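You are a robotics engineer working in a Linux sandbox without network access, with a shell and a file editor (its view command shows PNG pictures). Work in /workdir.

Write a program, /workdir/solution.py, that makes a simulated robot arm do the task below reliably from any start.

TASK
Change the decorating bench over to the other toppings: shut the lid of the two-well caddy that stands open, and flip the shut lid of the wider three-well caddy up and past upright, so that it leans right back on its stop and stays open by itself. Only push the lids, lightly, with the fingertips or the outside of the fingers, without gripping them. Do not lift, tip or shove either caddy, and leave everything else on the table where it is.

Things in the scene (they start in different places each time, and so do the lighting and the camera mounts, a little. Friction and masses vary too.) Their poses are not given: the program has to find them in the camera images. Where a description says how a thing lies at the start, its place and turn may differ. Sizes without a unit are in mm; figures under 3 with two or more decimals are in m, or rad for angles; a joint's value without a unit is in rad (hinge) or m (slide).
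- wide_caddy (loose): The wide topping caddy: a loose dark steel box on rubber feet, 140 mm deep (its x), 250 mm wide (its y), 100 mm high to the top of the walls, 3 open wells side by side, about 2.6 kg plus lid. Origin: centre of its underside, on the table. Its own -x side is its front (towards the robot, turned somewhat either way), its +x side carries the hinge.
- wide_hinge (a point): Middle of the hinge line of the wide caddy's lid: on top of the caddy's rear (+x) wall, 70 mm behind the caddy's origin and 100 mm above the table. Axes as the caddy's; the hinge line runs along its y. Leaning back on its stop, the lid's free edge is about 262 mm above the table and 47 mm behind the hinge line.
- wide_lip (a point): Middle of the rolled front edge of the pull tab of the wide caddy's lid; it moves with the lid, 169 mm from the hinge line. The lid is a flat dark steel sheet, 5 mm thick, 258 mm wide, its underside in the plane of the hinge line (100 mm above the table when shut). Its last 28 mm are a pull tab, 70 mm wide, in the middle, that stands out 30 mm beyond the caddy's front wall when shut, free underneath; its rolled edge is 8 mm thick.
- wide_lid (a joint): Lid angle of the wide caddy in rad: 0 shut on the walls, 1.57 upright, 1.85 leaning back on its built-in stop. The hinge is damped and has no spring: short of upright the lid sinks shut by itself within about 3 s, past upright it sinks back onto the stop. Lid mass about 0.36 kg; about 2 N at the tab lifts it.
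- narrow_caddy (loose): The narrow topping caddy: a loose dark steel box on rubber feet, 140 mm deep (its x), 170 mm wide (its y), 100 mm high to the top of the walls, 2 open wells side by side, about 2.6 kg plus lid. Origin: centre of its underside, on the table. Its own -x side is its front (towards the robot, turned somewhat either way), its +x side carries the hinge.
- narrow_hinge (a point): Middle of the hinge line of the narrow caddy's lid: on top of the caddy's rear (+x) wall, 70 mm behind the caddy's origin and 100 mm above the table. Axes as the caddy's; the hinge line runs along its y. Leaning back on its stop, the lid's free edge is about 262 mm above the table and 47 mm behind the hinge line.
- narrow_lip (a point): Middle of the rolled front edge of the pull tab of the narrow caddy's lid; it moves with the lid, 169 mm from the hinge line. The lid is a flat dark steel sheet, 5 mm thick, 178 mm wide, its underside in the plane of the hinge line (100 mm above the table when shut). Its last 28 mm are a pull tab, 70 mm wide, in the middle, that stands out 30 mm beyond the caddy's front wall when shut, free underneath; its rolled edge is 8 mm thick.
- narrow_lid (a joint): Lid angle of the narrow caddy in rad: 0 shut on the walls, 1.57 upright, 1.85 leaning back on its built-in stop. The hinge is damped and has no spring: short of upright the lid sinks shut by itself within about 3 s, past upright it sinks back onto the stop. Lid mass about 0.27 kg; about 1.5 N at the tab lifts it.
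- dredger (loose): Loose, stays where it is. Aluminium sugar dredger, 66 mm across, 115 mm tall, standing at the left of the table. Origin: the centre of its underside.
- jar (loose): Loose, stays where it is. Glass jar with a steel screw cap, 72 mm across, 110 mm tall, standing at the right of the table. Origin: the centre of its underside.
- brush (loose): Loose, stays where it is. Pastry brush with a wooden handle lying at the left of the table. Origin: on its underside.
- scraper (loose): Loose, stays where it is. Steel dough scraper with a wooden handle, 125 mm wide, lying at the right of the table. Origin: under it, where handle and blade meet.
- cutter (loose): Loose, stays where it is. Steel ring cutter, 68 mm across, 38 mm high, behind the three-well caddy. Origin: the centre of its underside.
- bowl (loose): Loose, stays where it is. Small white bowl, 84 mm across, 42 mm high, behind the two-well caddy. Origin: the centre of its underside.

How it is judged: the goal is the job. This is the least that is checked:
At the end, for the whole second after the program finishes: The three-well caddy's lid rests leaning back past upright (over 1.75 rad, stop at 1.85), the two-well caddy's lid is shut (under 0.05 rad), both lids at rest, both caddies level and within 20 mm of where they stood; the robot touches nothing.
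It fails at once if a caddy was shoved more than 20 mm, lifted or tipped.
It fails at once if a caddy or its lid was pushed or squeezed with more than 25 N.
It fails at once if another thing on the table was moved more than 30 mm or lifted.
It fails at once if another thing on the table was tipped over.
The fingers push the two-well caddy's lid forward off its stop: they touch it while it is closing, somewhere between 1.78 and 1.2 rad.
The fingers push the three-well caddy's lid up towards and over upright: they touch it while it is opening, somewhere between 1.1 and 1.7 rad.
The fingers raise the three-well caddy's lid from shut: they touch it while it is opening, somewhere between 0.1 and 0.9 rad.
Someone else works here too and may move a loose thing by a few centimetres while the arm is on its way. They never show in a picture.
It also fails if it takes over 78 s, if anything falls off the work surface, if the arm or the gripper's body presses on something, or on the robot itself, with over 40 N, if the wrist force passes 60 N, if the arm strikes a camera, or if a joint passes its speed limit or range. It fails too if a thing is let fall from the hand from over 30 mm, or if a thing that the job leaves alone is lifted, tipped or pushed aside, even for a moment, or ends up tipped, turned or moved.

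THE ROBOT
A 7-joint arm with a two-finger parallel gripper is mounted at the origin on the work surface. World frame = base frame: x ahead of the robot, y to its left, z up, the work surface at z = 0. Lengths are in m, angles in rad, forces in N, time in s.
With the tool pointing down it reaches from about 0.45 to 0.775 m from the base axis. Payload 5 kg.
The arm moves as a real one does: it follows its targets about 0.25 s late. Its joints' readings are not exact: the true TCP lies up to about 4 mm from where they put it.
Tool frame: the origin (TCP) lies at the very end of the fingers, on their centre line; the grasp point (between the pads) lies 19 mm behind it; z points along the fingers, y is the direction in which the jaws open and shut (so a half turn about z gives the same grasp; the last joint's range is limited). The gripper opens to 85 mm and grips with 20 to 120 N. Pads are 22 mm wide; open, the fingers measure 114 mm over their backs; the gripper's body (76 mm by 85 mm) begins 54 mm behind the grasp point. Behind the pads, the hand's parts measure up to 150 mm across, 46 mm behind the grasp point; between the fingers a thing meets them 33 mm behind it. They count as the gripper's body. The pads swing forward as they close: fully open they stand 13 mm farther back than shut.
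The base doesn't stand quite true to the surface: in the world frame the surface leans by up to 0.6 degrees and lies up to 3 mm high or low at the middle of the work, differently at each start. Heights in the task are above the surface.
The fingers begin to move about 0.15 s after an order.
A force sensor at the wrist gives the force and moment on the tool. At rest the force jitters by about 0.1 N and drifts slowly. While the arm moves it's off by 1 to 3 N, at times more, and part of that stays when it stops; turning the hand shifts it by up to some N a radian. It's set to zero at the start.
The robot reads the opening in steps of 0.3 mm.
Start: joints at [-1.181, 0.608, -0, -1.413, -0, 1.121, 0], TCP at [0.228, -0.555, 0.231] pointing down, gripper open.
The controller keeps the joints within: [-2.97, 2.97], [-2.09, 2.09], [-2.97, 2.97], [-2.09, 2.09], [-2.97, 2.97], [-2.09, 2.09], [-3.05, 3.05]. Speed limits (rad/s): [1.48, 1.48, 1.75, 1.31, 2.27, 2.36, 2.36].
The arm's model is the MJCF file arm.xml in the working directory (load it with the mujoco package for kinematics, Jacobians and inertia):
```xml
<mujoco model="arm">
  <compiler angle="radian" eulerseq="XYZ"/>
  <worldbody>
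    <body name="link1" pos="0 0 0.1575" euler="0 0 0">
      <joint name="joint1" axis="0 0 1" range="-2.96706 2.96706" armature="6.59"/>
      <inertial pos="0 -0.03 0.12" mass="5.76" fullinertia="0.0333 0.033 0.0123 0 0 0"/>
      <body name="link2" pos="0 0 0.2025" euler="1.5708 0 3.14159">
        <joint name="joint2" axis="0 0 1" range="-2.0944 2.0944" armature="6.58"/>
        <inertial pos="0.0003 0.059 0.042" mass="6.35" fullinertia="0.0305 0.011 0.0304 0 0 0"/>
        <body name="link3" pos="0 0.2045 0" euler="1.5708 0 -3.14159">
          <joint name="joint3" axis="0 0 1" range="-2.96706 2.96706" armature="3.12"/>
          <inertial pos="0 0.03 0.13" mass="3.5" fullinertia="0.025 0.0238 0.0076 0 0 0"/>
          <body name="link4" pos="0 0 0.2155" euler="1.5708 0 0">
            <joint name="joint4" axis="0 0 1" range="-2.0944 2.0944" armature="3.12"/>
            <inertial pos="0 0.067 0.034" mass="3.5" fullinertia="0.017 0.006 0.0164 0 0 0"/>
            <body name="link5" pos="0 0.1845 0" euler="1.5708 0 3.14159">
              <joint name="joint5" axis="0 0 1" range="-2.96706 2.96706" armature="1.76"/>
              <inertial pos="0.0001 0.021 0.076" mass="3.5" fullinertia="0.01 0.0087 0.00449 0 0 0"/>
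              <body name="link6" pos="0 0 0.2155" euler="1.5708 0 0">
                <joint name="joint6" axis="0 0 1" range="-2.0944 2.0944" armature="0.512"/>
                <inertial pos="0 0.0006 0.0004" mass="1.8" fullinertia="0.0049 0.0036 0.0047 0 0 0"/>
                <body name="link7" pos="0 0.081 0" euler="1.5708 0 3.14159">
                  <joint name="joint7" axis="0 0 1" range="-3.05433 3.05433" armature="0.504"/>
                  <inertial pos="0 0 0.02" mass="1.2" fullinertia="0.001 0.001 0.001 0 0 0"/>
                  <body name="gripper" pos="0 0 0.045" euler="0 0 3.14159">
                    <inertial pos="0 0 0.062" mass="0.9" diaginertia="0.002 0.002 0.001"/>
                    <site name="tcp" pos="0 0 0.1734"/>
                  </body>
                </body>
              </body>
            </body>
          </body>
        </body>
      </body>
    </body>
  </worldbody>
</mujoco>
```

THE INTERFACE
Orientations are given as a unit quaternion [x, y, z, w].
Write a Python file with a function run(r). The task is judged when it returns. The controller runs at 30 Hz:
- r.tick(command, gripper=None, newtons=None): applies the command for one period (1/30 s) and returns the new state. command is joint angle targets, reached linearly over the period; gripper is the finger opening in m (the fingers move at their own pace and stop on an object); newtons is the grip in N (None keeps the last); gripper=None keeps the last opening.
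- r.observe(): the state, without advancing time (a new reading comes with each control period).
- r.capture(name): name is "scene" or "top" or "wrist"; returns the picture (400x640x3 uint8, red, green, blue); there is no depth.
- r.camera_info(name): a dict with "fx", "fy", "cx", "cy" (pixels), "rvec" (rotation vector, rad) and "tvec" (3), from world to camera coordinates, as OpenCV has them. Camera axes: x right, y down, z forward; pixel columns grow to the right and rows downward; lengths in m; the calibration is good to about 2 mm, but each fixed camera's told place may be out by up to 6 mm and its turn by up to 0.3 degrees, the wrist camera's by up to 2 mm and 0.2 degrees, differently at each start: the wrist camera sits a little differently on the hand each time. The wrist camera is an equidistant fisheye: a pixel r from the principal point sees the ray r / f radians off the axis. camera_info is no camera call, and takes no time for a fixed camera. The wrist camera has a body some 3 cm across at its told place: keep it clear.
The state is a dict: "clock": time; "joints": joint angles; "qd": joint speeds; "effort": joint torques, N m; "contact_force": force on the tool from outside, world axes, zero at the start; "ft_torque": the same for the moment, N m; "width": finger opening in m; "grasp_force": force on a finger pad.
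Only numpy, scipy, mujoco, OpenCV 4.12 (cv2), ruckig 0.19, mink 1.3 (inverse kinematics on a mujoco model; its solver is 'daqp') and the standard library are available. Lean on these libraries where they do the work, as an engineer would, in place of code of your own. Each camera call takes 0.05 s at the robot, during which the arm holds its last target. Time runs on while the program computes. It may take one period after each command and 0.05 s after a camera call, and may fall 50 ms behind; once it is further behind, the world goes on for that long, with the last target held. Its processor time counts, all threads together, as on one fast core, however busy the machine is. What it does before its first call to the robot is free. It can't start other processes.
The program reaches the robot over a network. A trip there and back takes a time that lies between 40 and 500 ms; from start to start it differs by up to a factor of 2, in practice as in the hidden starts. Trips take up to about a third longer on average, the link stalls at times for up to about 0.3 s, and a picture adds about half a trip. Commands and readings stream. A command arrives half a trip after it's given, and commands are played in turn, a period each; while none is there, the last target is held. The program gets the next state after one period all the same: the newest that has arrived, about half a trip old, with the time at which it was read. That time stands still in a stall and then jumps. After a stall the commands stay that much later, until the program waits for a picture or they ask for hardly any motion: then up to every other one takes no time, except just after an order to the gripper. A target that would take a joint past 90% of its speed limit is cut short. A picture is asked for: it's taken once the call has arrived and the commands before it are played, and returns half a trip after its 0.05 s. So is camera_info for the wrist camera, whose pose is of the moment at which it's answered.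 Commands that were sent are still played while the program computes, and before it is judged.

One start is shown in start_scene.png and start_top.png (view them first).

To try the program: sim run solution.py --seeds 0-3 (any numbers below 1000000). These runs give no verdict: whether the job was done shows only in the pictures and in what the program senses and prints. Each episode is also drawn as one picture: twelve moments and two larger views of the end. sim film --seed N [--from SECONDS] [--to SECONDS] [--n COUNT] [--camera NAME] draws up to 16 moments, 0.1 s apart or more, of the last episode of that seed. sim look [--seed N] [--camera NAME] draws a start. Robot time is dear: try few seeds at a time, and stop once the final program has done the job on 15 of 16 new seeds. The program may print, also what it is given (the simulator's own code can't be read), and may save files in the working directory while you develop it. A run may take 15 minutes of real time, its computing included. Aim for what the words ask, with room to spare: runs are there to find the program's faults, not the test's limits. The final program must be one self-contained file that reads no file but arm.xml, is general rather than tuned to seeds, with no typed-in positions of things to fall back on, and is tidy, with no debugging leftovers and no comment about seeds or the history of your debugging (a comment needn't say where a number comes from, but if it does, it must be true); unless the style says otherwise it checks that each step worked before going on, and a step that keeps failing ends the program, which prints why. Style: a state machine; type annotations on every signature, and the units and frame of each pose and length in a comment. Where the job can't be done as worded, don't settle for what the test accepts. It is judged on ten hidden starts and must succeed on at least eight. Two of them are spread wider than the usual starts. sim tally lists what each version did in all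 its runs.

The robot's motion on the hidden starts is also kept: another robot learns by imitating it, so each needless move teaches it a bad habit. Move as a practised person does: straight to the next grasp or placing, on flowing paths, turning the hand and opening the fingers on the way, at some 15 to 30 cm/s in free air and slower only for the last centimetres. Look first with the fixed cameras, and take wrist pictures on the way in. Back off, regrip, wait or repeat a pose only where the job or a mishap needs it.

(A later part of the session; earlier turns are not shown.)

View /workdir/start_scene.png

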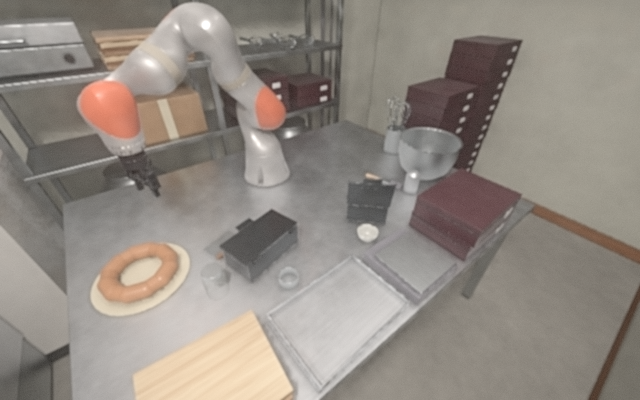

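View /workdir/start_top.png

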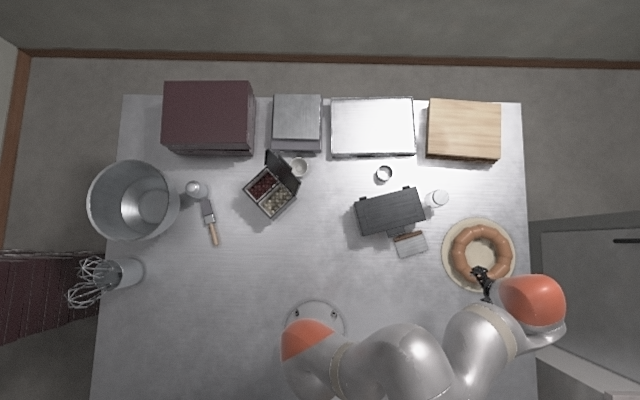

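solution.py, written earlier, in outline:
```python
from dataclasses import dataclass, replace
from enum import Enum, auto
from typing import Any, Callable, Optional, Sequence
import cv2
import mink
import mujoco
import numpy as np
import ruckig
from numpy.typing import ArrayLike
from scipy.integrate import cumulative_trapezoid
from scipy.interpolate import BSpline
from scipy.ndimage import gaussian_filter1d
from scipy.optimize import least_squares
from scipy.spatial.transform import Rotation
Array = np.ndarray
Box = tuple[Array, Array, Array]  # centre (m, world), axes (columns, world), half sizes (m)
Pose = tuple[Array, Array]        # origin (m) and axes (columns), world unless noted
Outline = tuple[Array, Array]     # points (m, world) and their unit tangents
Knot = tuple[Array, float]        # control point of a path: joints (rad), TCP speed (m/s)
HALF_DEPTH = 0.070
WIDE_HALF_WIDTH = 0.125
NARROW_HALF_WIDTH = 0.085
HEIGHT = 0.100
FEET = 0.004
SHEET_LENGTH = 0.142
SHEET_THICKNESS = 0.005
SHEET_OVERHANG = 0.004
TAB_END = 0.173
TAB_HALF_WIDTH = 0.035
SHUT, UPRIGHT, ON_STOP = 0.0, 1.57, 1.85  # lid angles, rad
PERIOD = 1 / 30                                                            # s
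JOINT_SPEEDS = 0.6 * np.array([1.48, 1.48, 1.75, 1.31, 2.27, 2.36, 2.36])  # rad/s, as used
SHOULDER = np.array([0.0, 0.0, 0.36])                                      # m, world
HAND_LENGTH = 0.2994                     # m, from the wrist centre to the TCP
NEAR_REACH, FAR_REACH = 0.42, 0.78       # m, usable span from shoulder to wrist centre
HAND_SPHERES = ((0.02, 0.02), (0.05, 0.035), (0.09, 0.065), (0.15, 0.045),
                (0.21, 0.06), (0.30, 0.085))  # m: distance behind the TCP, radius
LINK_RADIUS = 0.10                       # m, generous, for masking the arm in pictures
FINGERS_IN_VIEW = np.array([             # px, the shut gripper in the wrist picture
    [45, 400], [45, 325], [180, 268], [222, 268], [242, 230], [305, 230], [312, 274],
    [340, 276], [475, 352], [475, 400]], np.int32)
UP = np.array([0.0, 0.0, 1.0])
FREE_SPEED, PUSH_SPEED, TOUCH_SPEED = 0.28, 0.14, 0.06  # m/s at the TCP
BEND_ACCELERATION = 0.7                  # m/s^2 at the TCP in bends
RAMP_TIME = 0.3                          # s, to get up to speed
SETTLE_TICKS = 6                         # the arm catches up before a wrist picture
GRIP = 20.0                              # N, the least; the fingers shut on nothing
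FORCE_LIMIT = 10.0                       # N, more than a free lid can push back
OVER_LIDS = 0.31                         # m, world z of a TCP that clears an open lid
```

```bash
cd /workdir; cat >> solution.py <<'E'


# ---------------------------------------------------------------- the job

class State(Enum):
    SURVEY = auto()
    REACH_NARROW = auto()
    SIGHT_NARROW = auto()
    SHUT_NARROW = auto()
    CHECK_NARROW = auto()
    REACH_WIDE = auto()
    SIGHT_WIDE = auto()
    OPEN_WIDE = auto()
    CHECK_WIDE = auto()
    DONE = auto()


class Job:
    """The state machine: each handler does one step and names the next."""
    SWINGS = np.linspace(-1.4, 1.4, 57)  # rad, approaches to choose from

    narrow: Caddy
    wide: Caddy
    opening: Opening
    camera_side: float

    def __init__(self, robot: Any) -> None:
        self.arm = Arm(robot)
        self.state = State.SURVEY
        self.failures = dict.fromkeys(State, 0)

    def run(self) -> None:
        handlers: dict[State, Callable[[], State]] = {
            State.SURVEY: self.survey,
            State.REACH_NARROW: self.reach_narrow,
            State.SIGHT_NARROW: self.sight_narrow,
            State.SHUT_NARROW: self.shut_narrow,
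            State.CHECK_NARROW: self.check_narrow,
            State.REACH_WIDE: self.reach_wide,
            State.SIGHT_WIDE: self.sight_wide,
            State.OPEN_WIDE: self.open_wide,
            State.CHECK_WIDE: self.check_wide,
        }
        while self.state is not State.DONE:
            self.state = handlers[self.state]()

    def retry(self, state: State, reason: str) -> State:
        self.failures[self.state] += 1
        if self.failures[self.state] >= MAX_FAILURES:
            raise JobFailed(reason)
        print(f"{self.state.name}: {reason}; trying again")
        return state

    def survey(self) -> State:
        view = self.arm.fixed_view("top")
        wide_support, self.wide = view.find(WIDE_HALF_WIDTH, SHUT)
        narrow_support, self.narrow = view.find(NARROW_HALF_WIDTH, ON_STOP)
        if min(wide_support, narrow_support) < MIN_SUPPORT:
            return self.retry(State.SURVEY, "the top picture does not show both caddies")
        self.opening = Opening.choose(self.wide, self.narrow, self.SWINGS)
        point, axes = self.opening.standoff()
        self.camera_side = 1.0 if np.cross(point, axes[:, 2])[2] > 0 else -1.0
        return State.REACH_NARROW

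    def reach_narrow(self) -> State:
        standoff = Shutting(self.narrow, self.camera_side).standoff()
        if not self.arm.follow(self.arm.travel(self.arm.target, standoff, (OVER_LIDS + 0.01,) * 2)):
            return self.retry(State.REACH_NARROW, "the way to the two-well caddy is blocked")
        return State.SIGHT_NARROW

    def sight_narrow(self) -> State:
        self.arm.hold(SETTLE_TICKS)
        support, caddy = self.arm.wrist_view().refind(self.narrow)
        if support < MIN_SUPPORT:
            return self.retry(State.SIGHT_NARROW, "the wrist picture does not show the two-well caddy")
        self.narrow = caddy
        return State.SHUT_NARROW

    def shut_narrow(self) -> State:
        shutting = Shutting(self.narrow, self.camera_side)
        knots = self.arm.knots(shutting.stroke(), shutting.standoff()[1])
        knots += self.arm.travel(knots[-1][0], self.opening.standoff(), (0.26, 0.20))
        if not self.arm.follow(knots):
            return self.retry(State.SIGHT_NARROW, "something resists the push on the two-well caddy's lid")
        return State.CHECK_NARROW

    def check_narrow(self) -> State:
        self.arm.fixed_view("top")
        self.arm.fixed_view("scene")
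        return State.SIGHT_WIDE

    def reach_wide(self) -> State:
        return State.SIGHT_WIDE

    def sight_wide(self) -> State:
        support, caddy = self.arm.wrist_view().refind(self.wide)
        if support < MIN_SUPPORT:
            return self.retry(State.SIGHT_WIDE, "the wrist picture does not show the three-well caddy")
        self.wide = caddy
        self.opening = Opening.choose(caddy, self.narrow, self.SWINGS[abs(self.SWINGS - self.opening.swing) < 0.5])
        return State.OPEN_WIDE

    def open_wide(self) -> State:
        if not self.arm.follow(self.arm.knots(self.opening.stroke(), self.opening.axes())):
            return self.retry(State.SIGHT_WIDE, "something resists the push on the three-well caddy's lid")
        return State.CHECK_WIDE

    def check_wide(self) -> State:
        for _ in range(3):
            self.arm.hold(SETTLE_TICKS)
            self.arm.wrist_view()
        self.arm.fixed_view("top")
        self.arm.fixed_view("scene")
        return State.DONE


def run(r: Any) -> None:
    cv2.setNumThreads(1)
    job = Job(r)
    try:
        job.run()
        print("Done: the two-well caddy is shut and the three-well caddy stands open.")
    except JobFailed as reason:
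        print(f"Stopped in {job.state.name}: {reason}.")
E
cat > kin.py <<'E'
"""offline kinematic check"""
import sys,time,numpy as np
from solution import *
import solution as S, hand, pickle, glob
np.set_printoptions(precision=3,suppress=True,linewidth=200)
D=pickle.load(open(glob.glob('data/p*.pkl')[0],'rb'))
class R:
    def observe(s): return D['s']
    def camera_info(s,n): return D[n+'_i']
H=np.vstack([hand.H,hand.cyl(56,-240,80,-300),hand.cyl(80,-300,50,-370),np.array([75,24,-142])+hand.cyl(18,-18,18,18)])/1000
def sdb(P,b): c,A,h=b; return hand.sd((P-c)@A,-h,h)
def trial(w,n,dw=np.zeros(4),dn=np.zeros(4),err=np.zeros(4),verbose=False):
    J=Job(R());A=J.arm;J.wide=Caddy(.125,0,w);J.narrow=Caddy(.085,1.85,n);segs=[]
    def follow(k): q=A.schedule(k);segs.append(q);A.target=q[-1];return True
    A.follow=follow
    class V:
        def find(s,hw,l): return 1,Caddy(hw,l,w if hw>.1 else n)
        def refind(s,c,*a): return 1,replace(c,pose=w+dw if c.half_width>.1 else n+dn)
    A.fixed_view=lambda n:V();A.wrist_view=lambda:V();A.hold=lambda n:None
    T=[]
    for f in (J.survey,J.reach_narrow,J.sight_narrow,J.shut_narrow,J.sight_wide,J.open_wide):
        t=time.process_time();f();T.append(time.process_time()-t)
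    W=Caddy(.125,0,w+dw+err);N=Caddy(.085,1.85,n+dn+err);o=dict(swing=J.opening.swing,slant=J.opening.slant,cl0=1,cl1=1,wall=1,neigh=1,sheet=1,deepN=0,deepW=0,minN=2,maxW=0,drop=0)
    for i,q in enumerate(segs):
        for k,j in enumerate(q):
            p,X=A.pose(j);P=H@X.T+p
            if i==0:o['cl0']=min(o['cl0'],N.distance(P).min());continue
            N=replace(N,lid=np.clip(N.lid-1.0*np.cos(N.lid)/30,0,1.85))
            if i==1:
                while (d:=N.distance(P)).min()<.001 and N.lid>0:
                    N=replace(N,lid=N.lid-.005);o['deepN']=max(o['deepN'],-H[d.argmin(),2]);o['minN']=N.lid
                o['cl1']=min(o['cl1'],W.distance(P).min())
            else:
                old=W.lid;W=replace(W,lid=np.clip(W.lid-.3*np.cos(W.lid)/30,0,1.85));c=None
                while (d:=np.minimum(*[sdb(P,b) for b in W.boxes()[1:]])).min()<.001 and W.lid<2:
                    W=replace(W,lid=W.lid+.005);c=H[d.argmin()];o['deepW']=max(o['deepW'],-c[2]);o['maxW']=W.lid
                o['drop']+=max(0,old-W.lid-.004)
                b=W.boxes();o['wall']=min(o['wall'],sdb(P,b[0]).min());o['sheet']=min(o['sheet'],sdb(P[H[:,2]<-.04],b[1]).min());o['neigh']=min(o['neigh'],N.distance(P).min())
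            if verbose and k%3==0: print(i,k,((p-(W if i==2 else N).pose[:3])@(W if i==2 else N).axes()),'v %.3f'%(np.linalg.norm(p-A.pose(q[max(k-1,0)])[0])*30),'%.2f %.2f'%(N.lid,W.lid),j)
    Q=np.vstack(segs);o['qd']=(abs(np.diff(Q,axis=0))*30/JOINT_SPEEDS*.6).max();o['qdd']=abs(np.diff(Q,2,axis=0)).max()*900;o['T']=len(Q)/30
    for k in (2,3,4,5,6):o['q%d'%(k+1)]=abs(Q[:,k]).max()
    if verbose: print(np.array(T),[len(s)/30 for s in segs])
    return o
def rnd(s):
    g=np.random.default_rng(s)
    while 1:
        side=g.choice([-1,1]);w=np.array([g.uniform(.42,.6),side*g.uniform(.06,.34),0,g.uniform(-.9,.9)]);n=np.array([g.uniform(.38,.58),-side*g.uniform(.08,.36),0,g.uniform(-.9,.9)])
        W=Caddy(.125,0,w);N=Caddy(.085,1.85,n);tab=W.lid_point(0,[.169,0,0]);rel=side*(w[3]-np.arctan2(tab[1],tab[0]))
        if np.hypot(*tab[:2])>.40 and rel<.6 and W.distance(N.outline(np.array([.3,0,1.4]),.01)[0]).min()>.03:break
    def d():a=g.uniform(0,7);return np.array([.04*np.cos(a),.04*np.sin(a),0,g.uniform(-.15,.15)])*(g.random()<.4)
    return w,n,d(),d(),np.r_[g.uniform(-.003,.003,3),0]
def one(s):
    try:return trial(*rnd(s))
    except JobFailed as e: print(s,e,rnd(s))
if __name__=='__main__':
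    if sys.argv[1]=='v': print(trial(*rnd(int(sys.argv[2])),verbose=True) if len(sys.argv)>2 else trial(np.array([.49,-.19,0,-.36]),np.array([.43,.3,0,-.4]),verbose=True))
    else:
        import multiprocessing as mp
        O=[(i,o) for i,o in enumerate(mp.Pool(4).map(one,range(int(sys.argv[1])))) if o]
        for k in O[0][1]:
            v=np.array([o[k] for _,o in O]);print(k,np.percentile(v,[0,2,10,50,90,98,100]),[O[i][0] for i in v.argsort()[[0,1,-2,-1]]])
E
export OMP_NUM_THREADS=1 OPENBLAS_NUM_THREADS=1; python kin.py v; python kin.py 200
```

```text
1 0 [0.155 0.    0.31 ] v 0.000 1.85 0.00 [ 0.396  0.59   0.    -1.233 -0.     1.319 -0.775]
1 3 [0.156 0.    0.308] v 0.043 1.85 0.00 [ 0.395  0.593  0.    -1.234 -0.     1.315 -0.776]
1 6 [0.159 0.    0.299] v 0.125 1.85 0.00 [ 0.392  0.605  0.    -1.238 -0.     1.299 -0.779]
1 9 [0.164 0.    0.283] v 0.186 1.85 0.00 [ 0.386  0.625  0.    -1.247 -0.     1.27  -0.785]
1 12 [0.168 0.    0.264] v 0.183 1.85 0.00 [ 0.382  0.646  0.    -1.26  -0.     1.235 -0.789]
1 15 [0.169 0.    0.249] v 0.136 1.85 0.00 [ 0.381  0.661 -0.    -1.277 -0.     1.204 -0.79 ]
1 18 [0.167 0.    0.239] v 0.092 1.85 0.00 [ 0.383  0.666 -0.    -1.295 -0.     1.181 -0.787]
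1 21 [0.161 0.    0.234] v 0.080 1.85 0.00 [ 0.39   0.661  0.    -1.317 -0.     1.164 -0.781]
1 24 [0.152 0.    0.234] v 0.089 1.85 0.00 [ 0.401  0.646  0.    -1.341 -0.     1.155 -0.77 ]
1 27 [0.144 0.    0.237] v 0.073 1.85 0.00 [ 0.409  0.632  0.    -1.358 -0.     1.152 -0.762]
1 30 [0.138 0.    0.239] v 0.065 1.81 0.00 [ 0.417  0.62   0.    -1.372 -0.     1.149 -0.754]
1 33 [0.132 0.    0.241] v 0.063 1.77 0.00 [ 0.424  0.609  0.    -1.385 -0.     1.147 -0.747]
1 36 [0.125 0.    0.242] v 0.066 1.73 0.00 [ 0.432  0.598  0.    -1.399 -0.     1.145 -0.739]
1 39 [0.118 0.    0.244] v 0.075 1.69 0.00 [ 0.44   0.586  0.    -1.413 -0.     1.142 -0.73 ]
1 42 [0.11  0.    0.246] v 0.088 1.64 0.00 [ 0.451  0.573  0.    -1.43  -0.     1.139 -0.72 ]
1 45 [0.101 0.    0.248] v 0.106 1.60 0.00 [ 0.463  0.557  0.    -1.451 -0.     1.134 -0.707]
1 48 [0.089 0.001 0.249] v 0.124 1.53 0.00 [ 0.479  0.539 -0.    -1.475 -0.     1.127 -0.692]
1 51 [0.076 0.001 0.25 ] v 0.135 1.45 0.00 [ 0.497  0.52  -0.    -1.502 -0.     1.119 -0.674]
1 54 [0.062 0.001 0.251] v 0.139 1.38 0.00 [ 0.516  0.502 -0.    -1.53  -0.     1.11  -0.655]
1 57 [0.048 0.001 0.251] v 0.140 1.31 0.00 [ 0.536  0.483 -0.    -1.557 -0.     1.101 -0.634]
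1 60 [ 0.035 -0.001  0.252] v 0.119 1.23 0.00 [ 0.554  0.465 -0.    -1.584  0.002  1.094 -0.617]
1 63 [ 0.028 -0.006  0.252] v 0.082 1.19 0.00 [ 0.554  0.453 -0.    -1.603  0.009  1.095 -0.614]
1 66 [ 0.026 -0.016  0.252] v 0.110 1.15 0.00 [ 0.539  0.443 -0.    -1.618  0.023  1.104 -0.625]
1 69 [ 0.029 -0.029  0.252] v 0.156 1.11 0.00 [ 0.508  0.436 -0.    -1.63   0.043  1.119 -0.65 ]
1 72 [ 0.035 -0.046  0.251] v 0.177 1.07 0.00 [ 0.467  0.432 -0.    -1.64   0.068  1.138 -0.685]
1 75 [ 0.041 -0.063  0.25 ] v 0.190 1.02 0.00 [ 0.419  0.43  -0.    -1.648  0.094  1.157 -0.725]
1 78 [ 0.048 -0.081  0.249] v 0.203 0.96 0.00 [ 0.366  0.43  -0.    -1.658  0.124  1.176 -0.77 ]
1 81 [ 0.055 -0.101  0.247] v 0.216 0.90 0.00 [ 0.307  0.431 -0.    -1.669  0.156  1.195 -0.821]
1 84 [ 0.062 -0.122  0.244] v 0.227 0.84 0.00 [ 0.241  0.435 -0.    -1.681  0.191  1.213 -0.878]
1 87 [ 0.068 -0.145  0.24 ] v 0.238 0.77 0.00 [ 0.17   0.44  -0.    -1.696  0.23   1.23  -0.94 ]
1 90 [ 0.074 -0.168  0.236] v 0.247 0.70 0.00 [ 0.092  0.447 -0.    -1.714  0.272  1.245 -1.008]
1 93 [ 0.079 -0.192  0.231] v 0.253 0.62 0.00 [ 0.007  0.457 -0.    -1.734  0.318  1.258 -1.082]
1 96 [ 0.083 -0.216  0.225] v 0.248 0.54 0.00 [-0.081  0.468 -0.    -1.757  0.365  1.269 -1.159]
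1 99 [ 0.086 -0.24   0.22 ] v 0.237 0.45 0.00 [-0.169  0.481 -0.    -1.781  0.414  1.277 -1.238]
1 102 [ 0.088 -0.262  0.214] v 0.227 0.36 0.00 [-0.258  0.497 -0.    -1.805  0.463  1.283 -1.319]
1 105 [ 0.091 -0.283  0.208] v 0.219 0.27 0.00 [-0.347  0.514 -0.    -1.83   0.512  1.287 -1.4  ]
1 108 [ 0.093 -0.304  0.203] v 0.214 0.17 0.00 [-0.436  0.534 -0.    -1.855  0.562  1.289 -1.484]
1 111 [ 0.095 -0.324  0.197] v 0.211 0.07 0.00 [-0.524  0.556 -0.    -1.879  0.613  1.289 -1.569]
1 114 [ 0.097 -0.344  0.19 ] v 0.212 0.00 0.00 [-0.613  0.58  -0.    -1.904  0.664  1.289 -1.655]
1 117 [ 0.099 -0.364  0.184] v 0.215 0.00 0.00 [-0.702  0.607 -0.    -1.928  0.715  1.287 -1.744]
1 120 [ 0.101 -0.385  0.177] v 0.220 0.00 0.00 [-0.791  0.635 -0.    -1.951  0.767  1.284 -1.834]
1 123 [ 0.102 -0.406  0.17 ] v 0.227 0.00 0.00 [-0.88   0.666 -0.    -1.975  0.82   1.279 -1.925]
1 126 [ 0.104 -0.428  0.162] v 0.236 0.00 0.00 [-0.968  0.7   -0.    -1.997  0.873  1.274 -2.019]
1 129 [ 0.104 -0.451  0.154] v 0.246 0.00 0.00 [-1.057  0.735 -0.    -2.02   0.926  1.268 -2.114]
1 132 [ 0.103 -0.473  0.145] v 0.229 0.00 0.00 [-1.142  0.771 -0.    -2.04   0.978  1.261 -2.206]
1 135 [ 0.101 -0.49   0.138] v 0.158 0.00 0.00 [-1.205  0.798 -0.    -2.055  1.017  1.255 -2.276]
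1 138 [ 0.1   -0.499  0.134] v 0.072 0.00 0.00 [-1.238  0.814 -0.    -2.063  1.037  1.252 -2.314]
1 141 [ 0.1   -0.502  0.133] v 0.009 0.00 0.00 [-1.247  0.818 -0.    -2.065  1.043  1.251 -2.323]
2 0 [-0.149 -0.068  0.133] v 0.000 0.00 0.00 [-1.247  0.818 -0.    -2.065  1.043  1.251 -2.324]
2 3 [-0.148 -0.067  0.131] v 0.044 0.00 0.00 [-1.245  0.824 -0.    -2.064  1.047  1.248 -2.328]
2 6 [-0.145 -0.065  0.122] v 0.125 0.00 0.00 [-1.237  0.848 -0.    -2.059  1.064  1.238 -2.345]
2 9 [-0.14  -0.061  0.107] v 0.181 0.00 0.00 [-1.222  0.887 -0.    -2.051  1.094  1.22  -2.372]
2 12 [-0.134 -0.054  0.091] v 0.177 0.00 0.00 [-1.201  0.928 -0.    -2.041  1.129  1.201 -2.4  ]
2 15 [-0.127 -0.047  0.079] v 0.139 0.00 0.00 [-1.178  0.958 -0.    -2.034  1.162  1.187 -2.419]
2 18 [-0.12  -0.04   0.072] v 0.121 0.00 0.00 [-1.152  0.975 -0.    -2.029  1.192  1.178 -2.429]
2 21 [-0.113 -0.033  0.069] v 0.099 0.00 0.00 [-1.126  0.984 -0.    -2.025  1.219  1.173 -2.433]
2 24 [-0.107 -0.027  0.067] v 0.072 0.00 0.00 [-1.107  0.988 -0.    -2.023  1.239  1.17  -2.434]
2 27 [-0.103 -0.023  0.067] v 0.061 0.00 0.00 [-1.091  0.989 -0.    -2.022  1.254  1.168 -2.432]
2 30 [-0.099 -0.02   0.07 ] v 0.055 0.00 0.00 [-1.08   0.981 -0.    -2.023  1.263  1.168 -2.426]
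2 33 [-0.099 -0.019  0.076] v 0.060 0.00 0.00 [-1.078  0.966 -0.    -2.029  1.261  1.171 -2.416]
2 36 [-0.099 -0.019  0.082] v 0.060 0.00 0.01 [-1.078  0.95  -0.    -2.036  1.257  1.174 -2.407]
2 39 [-0.099 -0.019  0.088] v 0.062 0.00 0.05 [-1.079  0.934 -0.    -2.043  1.252  1.177 -2.397]
2 42 [-0.099 -0.019  0.094] v 0.067 0.00 0.08 [-1.08   0.917 -0.    -2.049  1.248  1.181 -2.386]
2 45 [-0.099 -0.019  0.101] v 0.076 0.00 0.12 [-1.08   0.897 -0.    -2.056  1.243  1.185 -2.373]
2 48 [-0.099 -0.019  0.11 ] v 0.088 0.00 0.17 [-1.079  0.876 -0.    -2.062  1.237  1.19  -2.357]
2 51 [-0.098 -0.019  0.12 ] v 0.103 0.00 0.22 [-1.077  0.85   0.    -2.067  1.232  1.196 -2.337]
2 54 [-0.096 -0.019  0.131] v 0.119 0.00 0.29 [-1.074  0.822  0.    -2.071  1.226  1.203 -2.311]
2 57 [-0.092 -0.019  0.143] v 0.132 0.00 0.36 [-1.068  0.792  0.    -2.071  1.22   1.212 -2.28 ]
2 60 [-0.087 -0.019  0.156] v 0.138 0.00 0.44 [-1.059  0.762  0.    -2.067  1.216  1.221 -2.246]
2 63 [-0.08  -0.019  0.168] v 0.140 0.00 0.52 [-1.049  0.735  0.    -2.059  1.214  1.23  -2.21 ]
2 66 [-0.072 -0.019  0.179] v 0.140 0.00 0.60 [-1.038  0.712 -0.    -2.046  1.212  1.239 -2.173]
2 69 [-0.064 -0.019  0.19 ] v 0.140 0.00 0.68 [-1.025  0.692 -0.    -2.03   1.212  1.247 -2.135]
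2 72 [-0.054 -0.019  0.201] v 0.140 0.00 0.77 [-1.012  0.676 -0.    -2.011  1.213  1.254 -2.098]
2 75 [-0.044 -0.019  0.21 ] v 0.140 0.00 0.85 [-0.997  0.664 -0.    -1.989  1.214  1.26  -2.062]
2 78 [-0.032 -0.019  0.218] v 0.140 0.00 0.95 [-0.983  0.657 -0.    -1.963  1.216  1.265 -2.027]
2 81 [-0.02  -0.019  0.226] v 0.140 0.00 1.04 [-0.968  0.653 -0.    -1.935  1.219  1.269 -1.993]
2 84 [-0.008 -0.019  0.232] v 0.140 0.00 1.13 [-0.953  0.654 -0.    -1.904  1.222  1.271 -1.961]
2 87 [ 0.005 -0.019  0.237] v 0.140 0.00 1.22 [-0.938  0.659 -0.    -1.871  1.225  1.273 -1.93 ]
2 90 [ 0.018 -0.019  0.241] v 0.140 0.00 1.32 [-0.923  0.667 -0.    -1.837  1.229  1.274 -1.901]
2 93 [ 0.032 -0.019  0.245] v 0.140 0.00 1.41 [-0.909  0.677 -0.    -1.801  1.232  1.274 -1.873]
2 96 [ 0.046 -0.019  0.248] v 0.140 0.00 1.50 [-0.895  0.689 -0.    -1.764  1.234  1.274 -1.845]
2 99 [ 0.06  -0.019  0.249] v 0.140 0.00 1.59 [-0.882  0.705 -0.    -1.725  1.237  1.274 -1.82 ]
2 102 [ 0.074 -0.019  0.25 ] v 0.140 0.00 1.68 [-0.869  0.724 -0.    -1.686  1.24   1.273 -1.797]
2 105 [ 0.083 -0.019  0.249] v 0.059 0.00 1.74 [-0.861  0.737 -0.    -1.659  1.242  1.272 -1.781]
2 108 [ 0.083 -0.019  0.25 ] v 0.022 0.00 1.75 [-0.86   0.737 -0.    -1.658  1.242  1.272 -1.781]
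2 111 [ 0.077 -0.019  0.251] v 0.082 0.00 1.76 [-0.866  0.727 -0.    -1.676  1.24   1.273 -1.789]
2 114 [ 0.066 -0.019  0.252] v 0.118 0.00 1.76 [-0.876  0.71  -0.    -1.706  1.237  1.275 -1.804]
2 117 [ 0.055 -0.019  0.253] v 0.105 0.00 1.77 [-0.886  0.692 -0.    -1.737  1.234  1.277 -1.82 ]
2 120 [ 0.048 -0.019  0.254] v 0.051 0.00 1.78 [-0.893  0.68   0.    -1.757  1.232  1.278 -1.829]
2 123 [ 0.046 -0.019  0.254] v 0.004 0.00 1.78 [-0.894  0.678  0.    -1.762  1.231  1.279 -1.831]
[0.019 0.004 0.    0.005 0.006 0.006] [3.933333333333333, 4.8, 4.166666666666667]
{'swing': np.float64(-1.0999999999999999), 'slant': 0.44, 'cl0': np.float64(0.0513130186881833), 'cl1': np.float64(0.051782864636997196), 'wall': np.float64(0.015715220520355053), 'neigh': np.float64(0.3645425457958881), 'sheet': np.float64(0.014474777036078157), 'deepN': np.float64(0.026), 'deepW': np.float64(0.021111111111111112), 'minN': np.float64(1.2159162043835392), 'maxW': np.float64(1.7489811957876455), 'drop': 0, 'qd': np.float64(0.6004905126100767), 'qdd': np.float64(3.3051832997058828), 'T': 12.9, 'q3': np.float64(2.1992383503437535e-06), 'q4': np.float64(2.0713477472870307), 'q5': np.float64(1.2627415312437476), 'q6': np.float64(1.3234317948699974), 'q7': np.float64(2.433503411824891)}
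0 the arm cannot reach [0.449 0.094 0.218] (array([ 0.469,  0.071,  0.   , -0.87 ]), array([ 0.543, -0.336,  0.   ,  0.192]), array([ 0., -0.,  0.,  0.]), array([ 0., -0.,  0., -0.]), array([-0.003,  0.001, -0.002,  0.   ]))
1 the arm cannot reach [0.571 0.285 0.31 ] (array([ 0.591, -0.1  ,  0.   ,  0.808]), array([0.442, 0.199, 0.   , 0.59 ]), array([-0.038,  0.011,  0.   ,  0.015]), array([ 0.021, -0.034,  0.   ,  0.011]), array([ 0.002, -0.001, -0.   ,  0.   ]))
6 the arm cannot reach [ 0.765 -0.058  0.32 ] (array([ 0.482, -0.163,  0.   , -0.226]), array([0.577, 0.257, 0.   , 0.314]), array([-0.027,  0.03 ,  0.   ,  0.054]), array([0.037, 0.014, 0.   , 0.105]), array([0.003, 0.002, 0.002, 0.   ]))
9 the arm cannot reach [0.647 0.43  0.31 ] (array([ 0.472, -0.229,  0.   ,  0.5  ]), array([0.523, 0.336, 0.   , 0.649]), array([ 0.,  0.,  0., -0.]), array([-0.039, -0.01 ,  0.   , -0.13 ]), array([0.002, 0.003, 0.002, 0.   ]))
148 the arm cannot reach [0.581 0.438 0.31 ] (array([ 0.519, -0.267,  0.   ,  0.307]), array([0.457, 0.344, 0.   , 0.648]), array([0., 0., 0., 0.]), array([-0., -0.,  0.,  0.]), array([-0.001, -0.001,  0.002,  0.   ]))
149 the arm cannot reach [0.657 0.232 0.31 ] (array([ 0.599, -0.254,  0.   , -0.073]), array([0.55 , 0.12 , 0.   , 0.815]), array([ 0.018, -0.036,  0.   , -0.118]), array([ 0., -0.,  0.,  0.]), array([-0.003,  0.001, -0.001,  0.   ]))
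152 the arm cannot reach [0.695 0.338 0.31 ] (array([ 0.487, -0.151,  0.   ,  0.28 ]), array([0.559, 0.262, 0.   , 0.51 ]), array([ 0., -0.,  0., -0.]), array([0.038, 0.013, 0.   , 0.096]), array([0.   , 0.002, 0.002, 0.   ]))
198 the arm cannot reach [0.692 0.321 0.31 ] (array([ 0.568, -0.084,  0.   ,  0.125]), array([ 0.537,  0.332,  0.   , -0.074]), array([ 0.,  0.,  0., -0.]), array([-0., -0.,  0., -0.]), array([ 0.002,  0.   , -0.002,  0.   ]))
30 the arm cannot reach [0.684 0.275 0.31 ] (array([ 0.497, -0.086,  0.   ,  0.167]), array([ 0.537,  0.323,  0.   , -0.312]), array([ 0.,  0.,  0., -0.]), array([-0.,  0.,  0.,  0.]), array([-0.001, -0.   ,  0.002,  0.   ]))
34 the arm cannot reach [0.597 0.399 0.31 ] (array([ 0.577, -0.128,  0.   ,  0.272]), array([0.477, 0.301, 0.   , 0.685]), array([0., 0., 0., 0.]), array([0., 0., 0., 0.]), array([-0.002,  0.002,  0.003,  0.   ]))
37 the arm cannot reach [0.544 0.324 0.31 ] (array([ 0.539, -0.079,  0.   ,  0.365]), array([0.444, 0.206, 0.   , 0.865]), array([ 0.036,  0.017,  0.   , -0.095]), array([ 0.038, -0.013,  0.   ,  0.06 ]), array([-0.002,  0.001, -0.002,  0.   ]))
38 the arm cannot reach [0.694 0.179 0.31 ] (array([ 0.465, -0.262,  0.   ,  0.242]), array([0.567, 0.091, 0.   , 0.603]), array([-0., -0.,  0., -0.]), array([ 0.,  0.,  0., -0.]), array([ 0.001, -0.001,  0.   ,  0.   ]))
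58 the arm cannot reach [0.594 0.268 0.31 ] (array([ 0.445, -0.207,  0.   ,  0.765]), array([0.487, 0.156, 0.   , 0.811]), array([-0.,  0.,  0., -0.]), array([0., 0., 0., 0.]), array([-0.002,  0.   , -0.003,  0.   ]))
60 the arm cannot reach [0.67  0.105 0.31 ] (array([ 0.598, -0.17 ,  0.   , -0.325]), array([0.516, 0.086, 0.   , 0.122]), array([ 0., -0.,  0.,  0.]), array([-0., -0.,  0., -0.]), array([-0.002, -0.001,  0.   ,  0.   ]))
61 the arm cannot reach [0.564 0.48  0.31 ] (array([ 0.559, -0.248,  0.   ,  0.376]), array([0.467, 0.359, 0.   , 0.897]), array([ 0.,  0.,  0., -0.]), array([-0., -0.,  0.,  0.]), array([ 0.001, -0.002, -0.   ,  0.   ]))
62 the arm cannot reach [0.674 0.343 0.31 ] (array([ 0.555, -0.279,  0.   , -0.382]), array([0.519, 0.339, 0.   , 0.025]), array([ 0.039, -0.007,  0.   ,  0.098]), array([ 0.035, -0.019,  0.   , -0.144]), array([-0.001, -0.002, -0.   ,  0.   ]))
105 the arm cannot reach [0.579 0.236 0.31 ] (array([ 0.598, -0.087,  0.   ,  0.012]), array([0.459, 0.138, 0.   , 0.69 ]), array([-0.032, -0.024,  0.   ,  0.034]), array([-0.029, -0.027,  0.   ,  0.07 ]), array([-0.001, -0.001,  0.   ,  0.   ]))
111 the arm cannot reach [0.667 0.19  0.31 ] (array([ 0.45 , -0.202,  0.   ,  0.285]), array([0.534, 0.111, 0.   , 0.536]), array([ 0.035,  0.019,  0.   , -0.076]), array([-0.029,  0.028,  0.   ,  0.065]), array([-0.001, -0.001,  0.003,  0.   ]))
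113 the arm cannot reach [0.655 0.243 0.31 ] (array([ 0.47 , -0.263,  0.   ,  0.58 ]), array([0.54 , 0.138, 0.   , 0.736]), array([ 0., -0.,  0., -0.]), array([ 0.023, -0.033,  0.   , -0.088]), array([-0.   ,  0.001,  0.   ,  0.   ]))
114 the arm cannot reach [0.656 0.243 0.31 ] (array([ 0.446, -0.181,  0.   ,  0.367]), array([ 0.502,  0.261,  0.   , -0.117]), array([-0.036, -0.017,  0.   ,  0.118]), array([ 0.,  0.,  0., -0.]), array([-0.002, -0.001,  0.003,  0.   ]))
158 the arm cannot reach [0.678 0.314 0.31 ] (array([ 0.56 , -0.227,  0.   ,  0.17 ]), array([ 0.529,  0.356,  0.   , -0.275]), array([ 0.,  0.,  0., -0.]), array([-0., -0.,  0., -0.]), array([-0.003,  0.002, -0.003,  0.   ]))
161 the arm cannot reach [0.682 0.373 0.31 ] (array([ 0.464, -0.189,  0.   ,  0.069]), array([0.571, 0.265, 0.   , 0.771]), array([-0., -0.,  0., -0.]), array([ 0., -0.,  0., -0.]), array([-0.   , -0.   ,  0.001,  0.   ]))
163 the arm cannot reach [ 0.399 -0.234  0.218] (array([ 0.425, -0.219,  0.   ,  0.537]), array([ 0.43 ,  0.221,  0.   , -0.236]), array([0., 0., 0., 0.]), array([ 0., -0.,  0.,  0.]), array([-0.001,  0.001,  0.002,  0.   ]))
42 the arm cannot reach [0.537 0.423 0.31 ] (array([ 0.499, -0.3  ,  0.   ,  0.355]), array([0.399, 0.353, 0.   , 0.47 ]), array([ 0., -0.,  0., -0.]), array([-0.,  0.,  0.,  0.]), array([ 0.002, -0.   , -0.002,  0.   ]))
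44 the arm cannot reach [0.68  0.305 0.31 ] (array([ 0.481, -0.25 ,  0.   ,  0.21 ]), array([0.571, 0.195, 0.   , 0.791]), array([0.039, 0.008, 0.   , 0.065]), array([ 0., -0.,  0.,  0.]), array([-0.002, -0.002,  0.002,  0.   ]))
45 the arm cannot reach [ 0.616 -0.219  0.31 ] (array([0.515, 0.274, 0.   , 0.561]), array([ 0.482, -0.298,  0.   ,  0.533]), array([-0., -0.,  0., -0.]), array([-0., -0.,  0.,  0.]), array([ 0.   ,  0.003, -0.   ,  0.   ]))
46 the arm cannot reach [ 0.69  -0.141  0.31 ] (array([0.56 , 0.203, 0.   , 0.447]), array([ 0.556, -0.22 ,  0.   ,  0.531]), array([0., 0., 0., 0.]), array([ 0.036,  0.018,  0.   , -0.118]), array([-0.001, -0.001,  0.002,  0.   ]))
132 the arm cannot reach [ 0.702 -0.24   0.31 ] (array([0.565, 0.269, 0.   , 0.688]), array([ 0.547, -0.251,  0.   ,  0.069]), array([0.038, 0.012, 0.   , 0.141]), array([0.032, 0.023, 0.   , 0.14 ]), array([ 0.003,  0.001, -0.002,  0.   ]))
134 the arm cannot reach [ 0.58  -0.236  0.31 ] (array([0.511, 0.212, 0.   , 0.504]), array([ 0.441, -0.303,  0.   ,  0.451]), array([-0.004, -0.04 ,  0.   , -0.089]), array([-0.019, -0.035,  0.   , -0.043]), array([-0.001,  0.002, -0.003,  0.   ]))
135 the arm cannot reach [0.54  0.236 0.31 ] (array([ 0.471, -0.312,  0.   ,  0.877]), array([0.425, 0.132, 0.   , 0.736]), array([-0., -0.,  0.,  0.]), array([-0.029, -0.027,  0.   , -0.101]), array([ 0.002, -0.002, -0.001,  0.   ]))
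137 the arm cannot reach [0.627 0.232 0.31 ] (array([ 0.47 , -0.18 ,  0.   ,  0.226]), array([0.473, 0.213, 0.   , 0.123]), array([-0.,  0.,  0., -0.]), array([ 0., -0.,  0.,  0.]), array([ 0.   , -0.002, -0.   ,  0.   ]))
138 the arm cannot reach [ 0.702 -0.205  0.31 ] (array([0.561, 0.217, 0.   , 0.789]), array([ 0.553, -0.246,  0.   ,  0.269]), array([ 0.,  0.,  0., -0.]), array([-0.032,  0.024,  0.   , -0.071]), array([-0.001,  0.   , -0.002,  0.   ]))
174 the arm cannot reach [0.506 0.347 0.31 ] (array([ 0.57 , -0.318,  0.   , -0.158]), array([0.403, 0.231, 0.   , 0.844]), array([ 0., -0.,  0.,  0.]), array([0.04 , 0.004, 0.   , 0.126]), array([ 0.   , -0.   ,  0.002,  0.   ]))
176 the arm cannot reach [0.674 0.265 0.31 ] (array([ 0.447, -0.321,  0.   ,  0.664]), array([0.544, 0.181, 0.   , 0.576]), array([ 0.,  0.,  0., -0.]), array([-0.033,  0.022,  0.   ,  0.043]), array([-0.002,  0.003,  0.003,  0.   ]))
14 the arm cannot reach [0.646 0.304 0.31 ] (array([ 0.485, -0.257,  0.   ,  0.648]), array([0.508, 0.234, 0.   , 0.472]), array([ 0., -0.,  0., -0.]), array([ 0., -0.,  0., -0.]), array([ 0.001, -0.001,  0.   ,  0.   ]))
15 the arm cannot reach [ 0.691 -0.301  0.31 ] (array([0.482, 0.188, 0.   , 0.857]), array([ 0.536, -0.316,  0.   ,  0.099]), array([ 0.,  0.,  0., -0.]), array([-0.,  0.,  0., -0.]), array([ 0.003, -0.001,  0.002,  0.   ]))
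24 the arm cannot reach [0.614 0.336 0.31 ] (array([ 0.493, -0.221,  0.   ,  0.012]), array([0.493, 0.24 , 0.   , 0.673]), array([0., 0., 0., 0.]), array([ 0., -0.,  0., -0.]), array([-0.003,  0.002,  0.001,  0.   ]))
101 the arm cannot reach [0.561 0.434 0.31 ] (array([ 0.485, -0.28 ,  0.   ,  0.164]), array([0.439, 0.338, 0.   , 0.665]), array([-0.033,  0.022,  0.   ,  0.142]), array([ 0., -0.,  0.,  0.]), array([-0.003,  0.002,  0.   ,  0.   ]))
102 the arm cannot reach [0.635 0.31  0.31 ] (array([ 0.525, -0.291,  0.   , -0.365]), array([0.517, 0.21 , 0.   , 0.704]), array([-0.028, -0.029,  0.   ,  0.148]), array([ 0.,  0.,  0., -0.]), array([0.   , 0.003, 0.003, 0.   ]))
103 the arm cannot reach [0.63 0.27 0.31] (array([ 0.539, -0.256,  0.   , -0.11 ]), array([ 0.476,  0.287,  0.   , -0.11 ]), array([ 0.036,  0.017,  0.   , -0.057]), array([-0.,  0.,  0., -0.]), array([ 0.001, -0.002, -0.003,  0.   ]))
121 the arm cannot reach [0.653 0.287 0.31 ] (array([ 0.474, -0.291,  0.   ,  0.145]), array([ 0.499,  0.302,  0.   , -0.1  ]), array([-0.036,  0.017,  0.   , -0.086]), array([ 0., -0.,  0.,  0.]), array([-0.   ,  0.002,  0.001,  0.   ]))
123 the arm cannot reach [ 0.612 -0.063  0.31 ] (array([0.47 , 0.29 , 0.   , 0.702]), array([ 0.483, -0.149,  0.   ,  0.584]), array([0., 0., 0., 0.]), array([ 0.,  0.,  0., -0.]), array([ 0.   , -0.002, -0.002,  0.   ]))
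129 the arm cannot reach [ 0.65  -0.198  0.31 ] (array([0.462, 0.311, 0.   , 0.707]), array([ 0.535, -0.302,  0.   ,  0.738]), array([-0.032,  0.024,  0.   ,  0.125]), array([0.008, 0.039, 0.   , 0.139]), array([0.001, 0.003, 0.001, 0.   ]))
184 the arm cannot reach [0.693 0.116 0.31 ] (array([ 0.525, -0.306,  0.   ,  0.392]), array([ 0.54 ,  0.146,  0.   , -0.195]), array([-0.,  0.,  0., -0.]), array([-0.004, -0.04 ,  0.   ,  0.037]), array([-0.002, -0.001,  0.   ,  0.   ]))
188 the arm cannot reach [0.671 0.251 0.31 ] (array([ 0.55 , -0.294,  0.   ,  0.202]), array([0.525, 0.201, 0.   , 0.329]), array([-0.,  0.,  0.,  0.]), array([-0.,  0.,  0., -0.]), array([ 0.003,  0.001, -0.001,  0.   ]))
swing [-1.35  -1.05  -0.63   0.     0.7    1.042  1.15 ] [59, 98, 26, 169]
slant [0.44 0.44 0.44 0.44 0.53 0.62 0.62] [2, 3, 16, 180]
cl0 [0.04  0.041 0.043 0.048 0.057 0.078 0.079] [178, 59, 79, 155]
cl1 [0.023 0.025 0.032 0.047 0.069 0.086 0.094] [50, 93, 125, 76]
wall [0.01  0.012 0.013 0.016 0.018 0.019 0.02 ] [50, 59, 106, 190]
neigh [0.    0.02  0.05  0.293 0.427 0.508 0.534] [77, 141, 40, 190]
sheet [0.001 0.011 0.02  0.04  0.049 0.05  0.05 ] [98, 59, 140, 183]
deepN [0.022 0.026 0.026 0.03  0.03  0.034 0.046] [79, 73, 43, 178]
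deepW [0.013 0.013 0.017 0.021 0.025 0.03  0.088] [5, 80, 59, 98]
minN [0.969 1.001 1.043 1.154 1.217 1.231 1.242] [41, 109, 168, 72]
maxW [1.674 1.678 1.69  1.711 1.732 1.761 1.819] [190, 106, 98, 59]
drop [0.    0.    0.    0.    0.    0.    0.012] [2, 3, 197, 50]
qd [0.416 0.439 0.508 0.6   0.601 0.601 0.601] [40, 116, 81, 120]
qdd [1.974 2.181 2.436 3.42  4.578 4.784 7.296] [116, 53, 189, 63]
T [ 9.9   10.141 10.893 11.567 12.833 13.731 14.367] [16, 162, 186, 190]
q3 [0.   0.   0.   0.   0.   0.   0.01] [170, 7, 131, 157]
q4 [1.44  1.558 1.805 2.028 2.063 2.067 2.073] [40, 179, 162, 59]
q5 [1.078 1.183 1.252 1.469 1.67  1.799 1.892] [26, 35, 170, 76]
q6 [1.243 1.263 1.286 1.391 1.533 1.568 1.58 ] [22, 115, 116, 35]
q7 [1.916 2.408 2.549 2.899 2.96  2.973 3.008] [59, 98, 11, 157]
```

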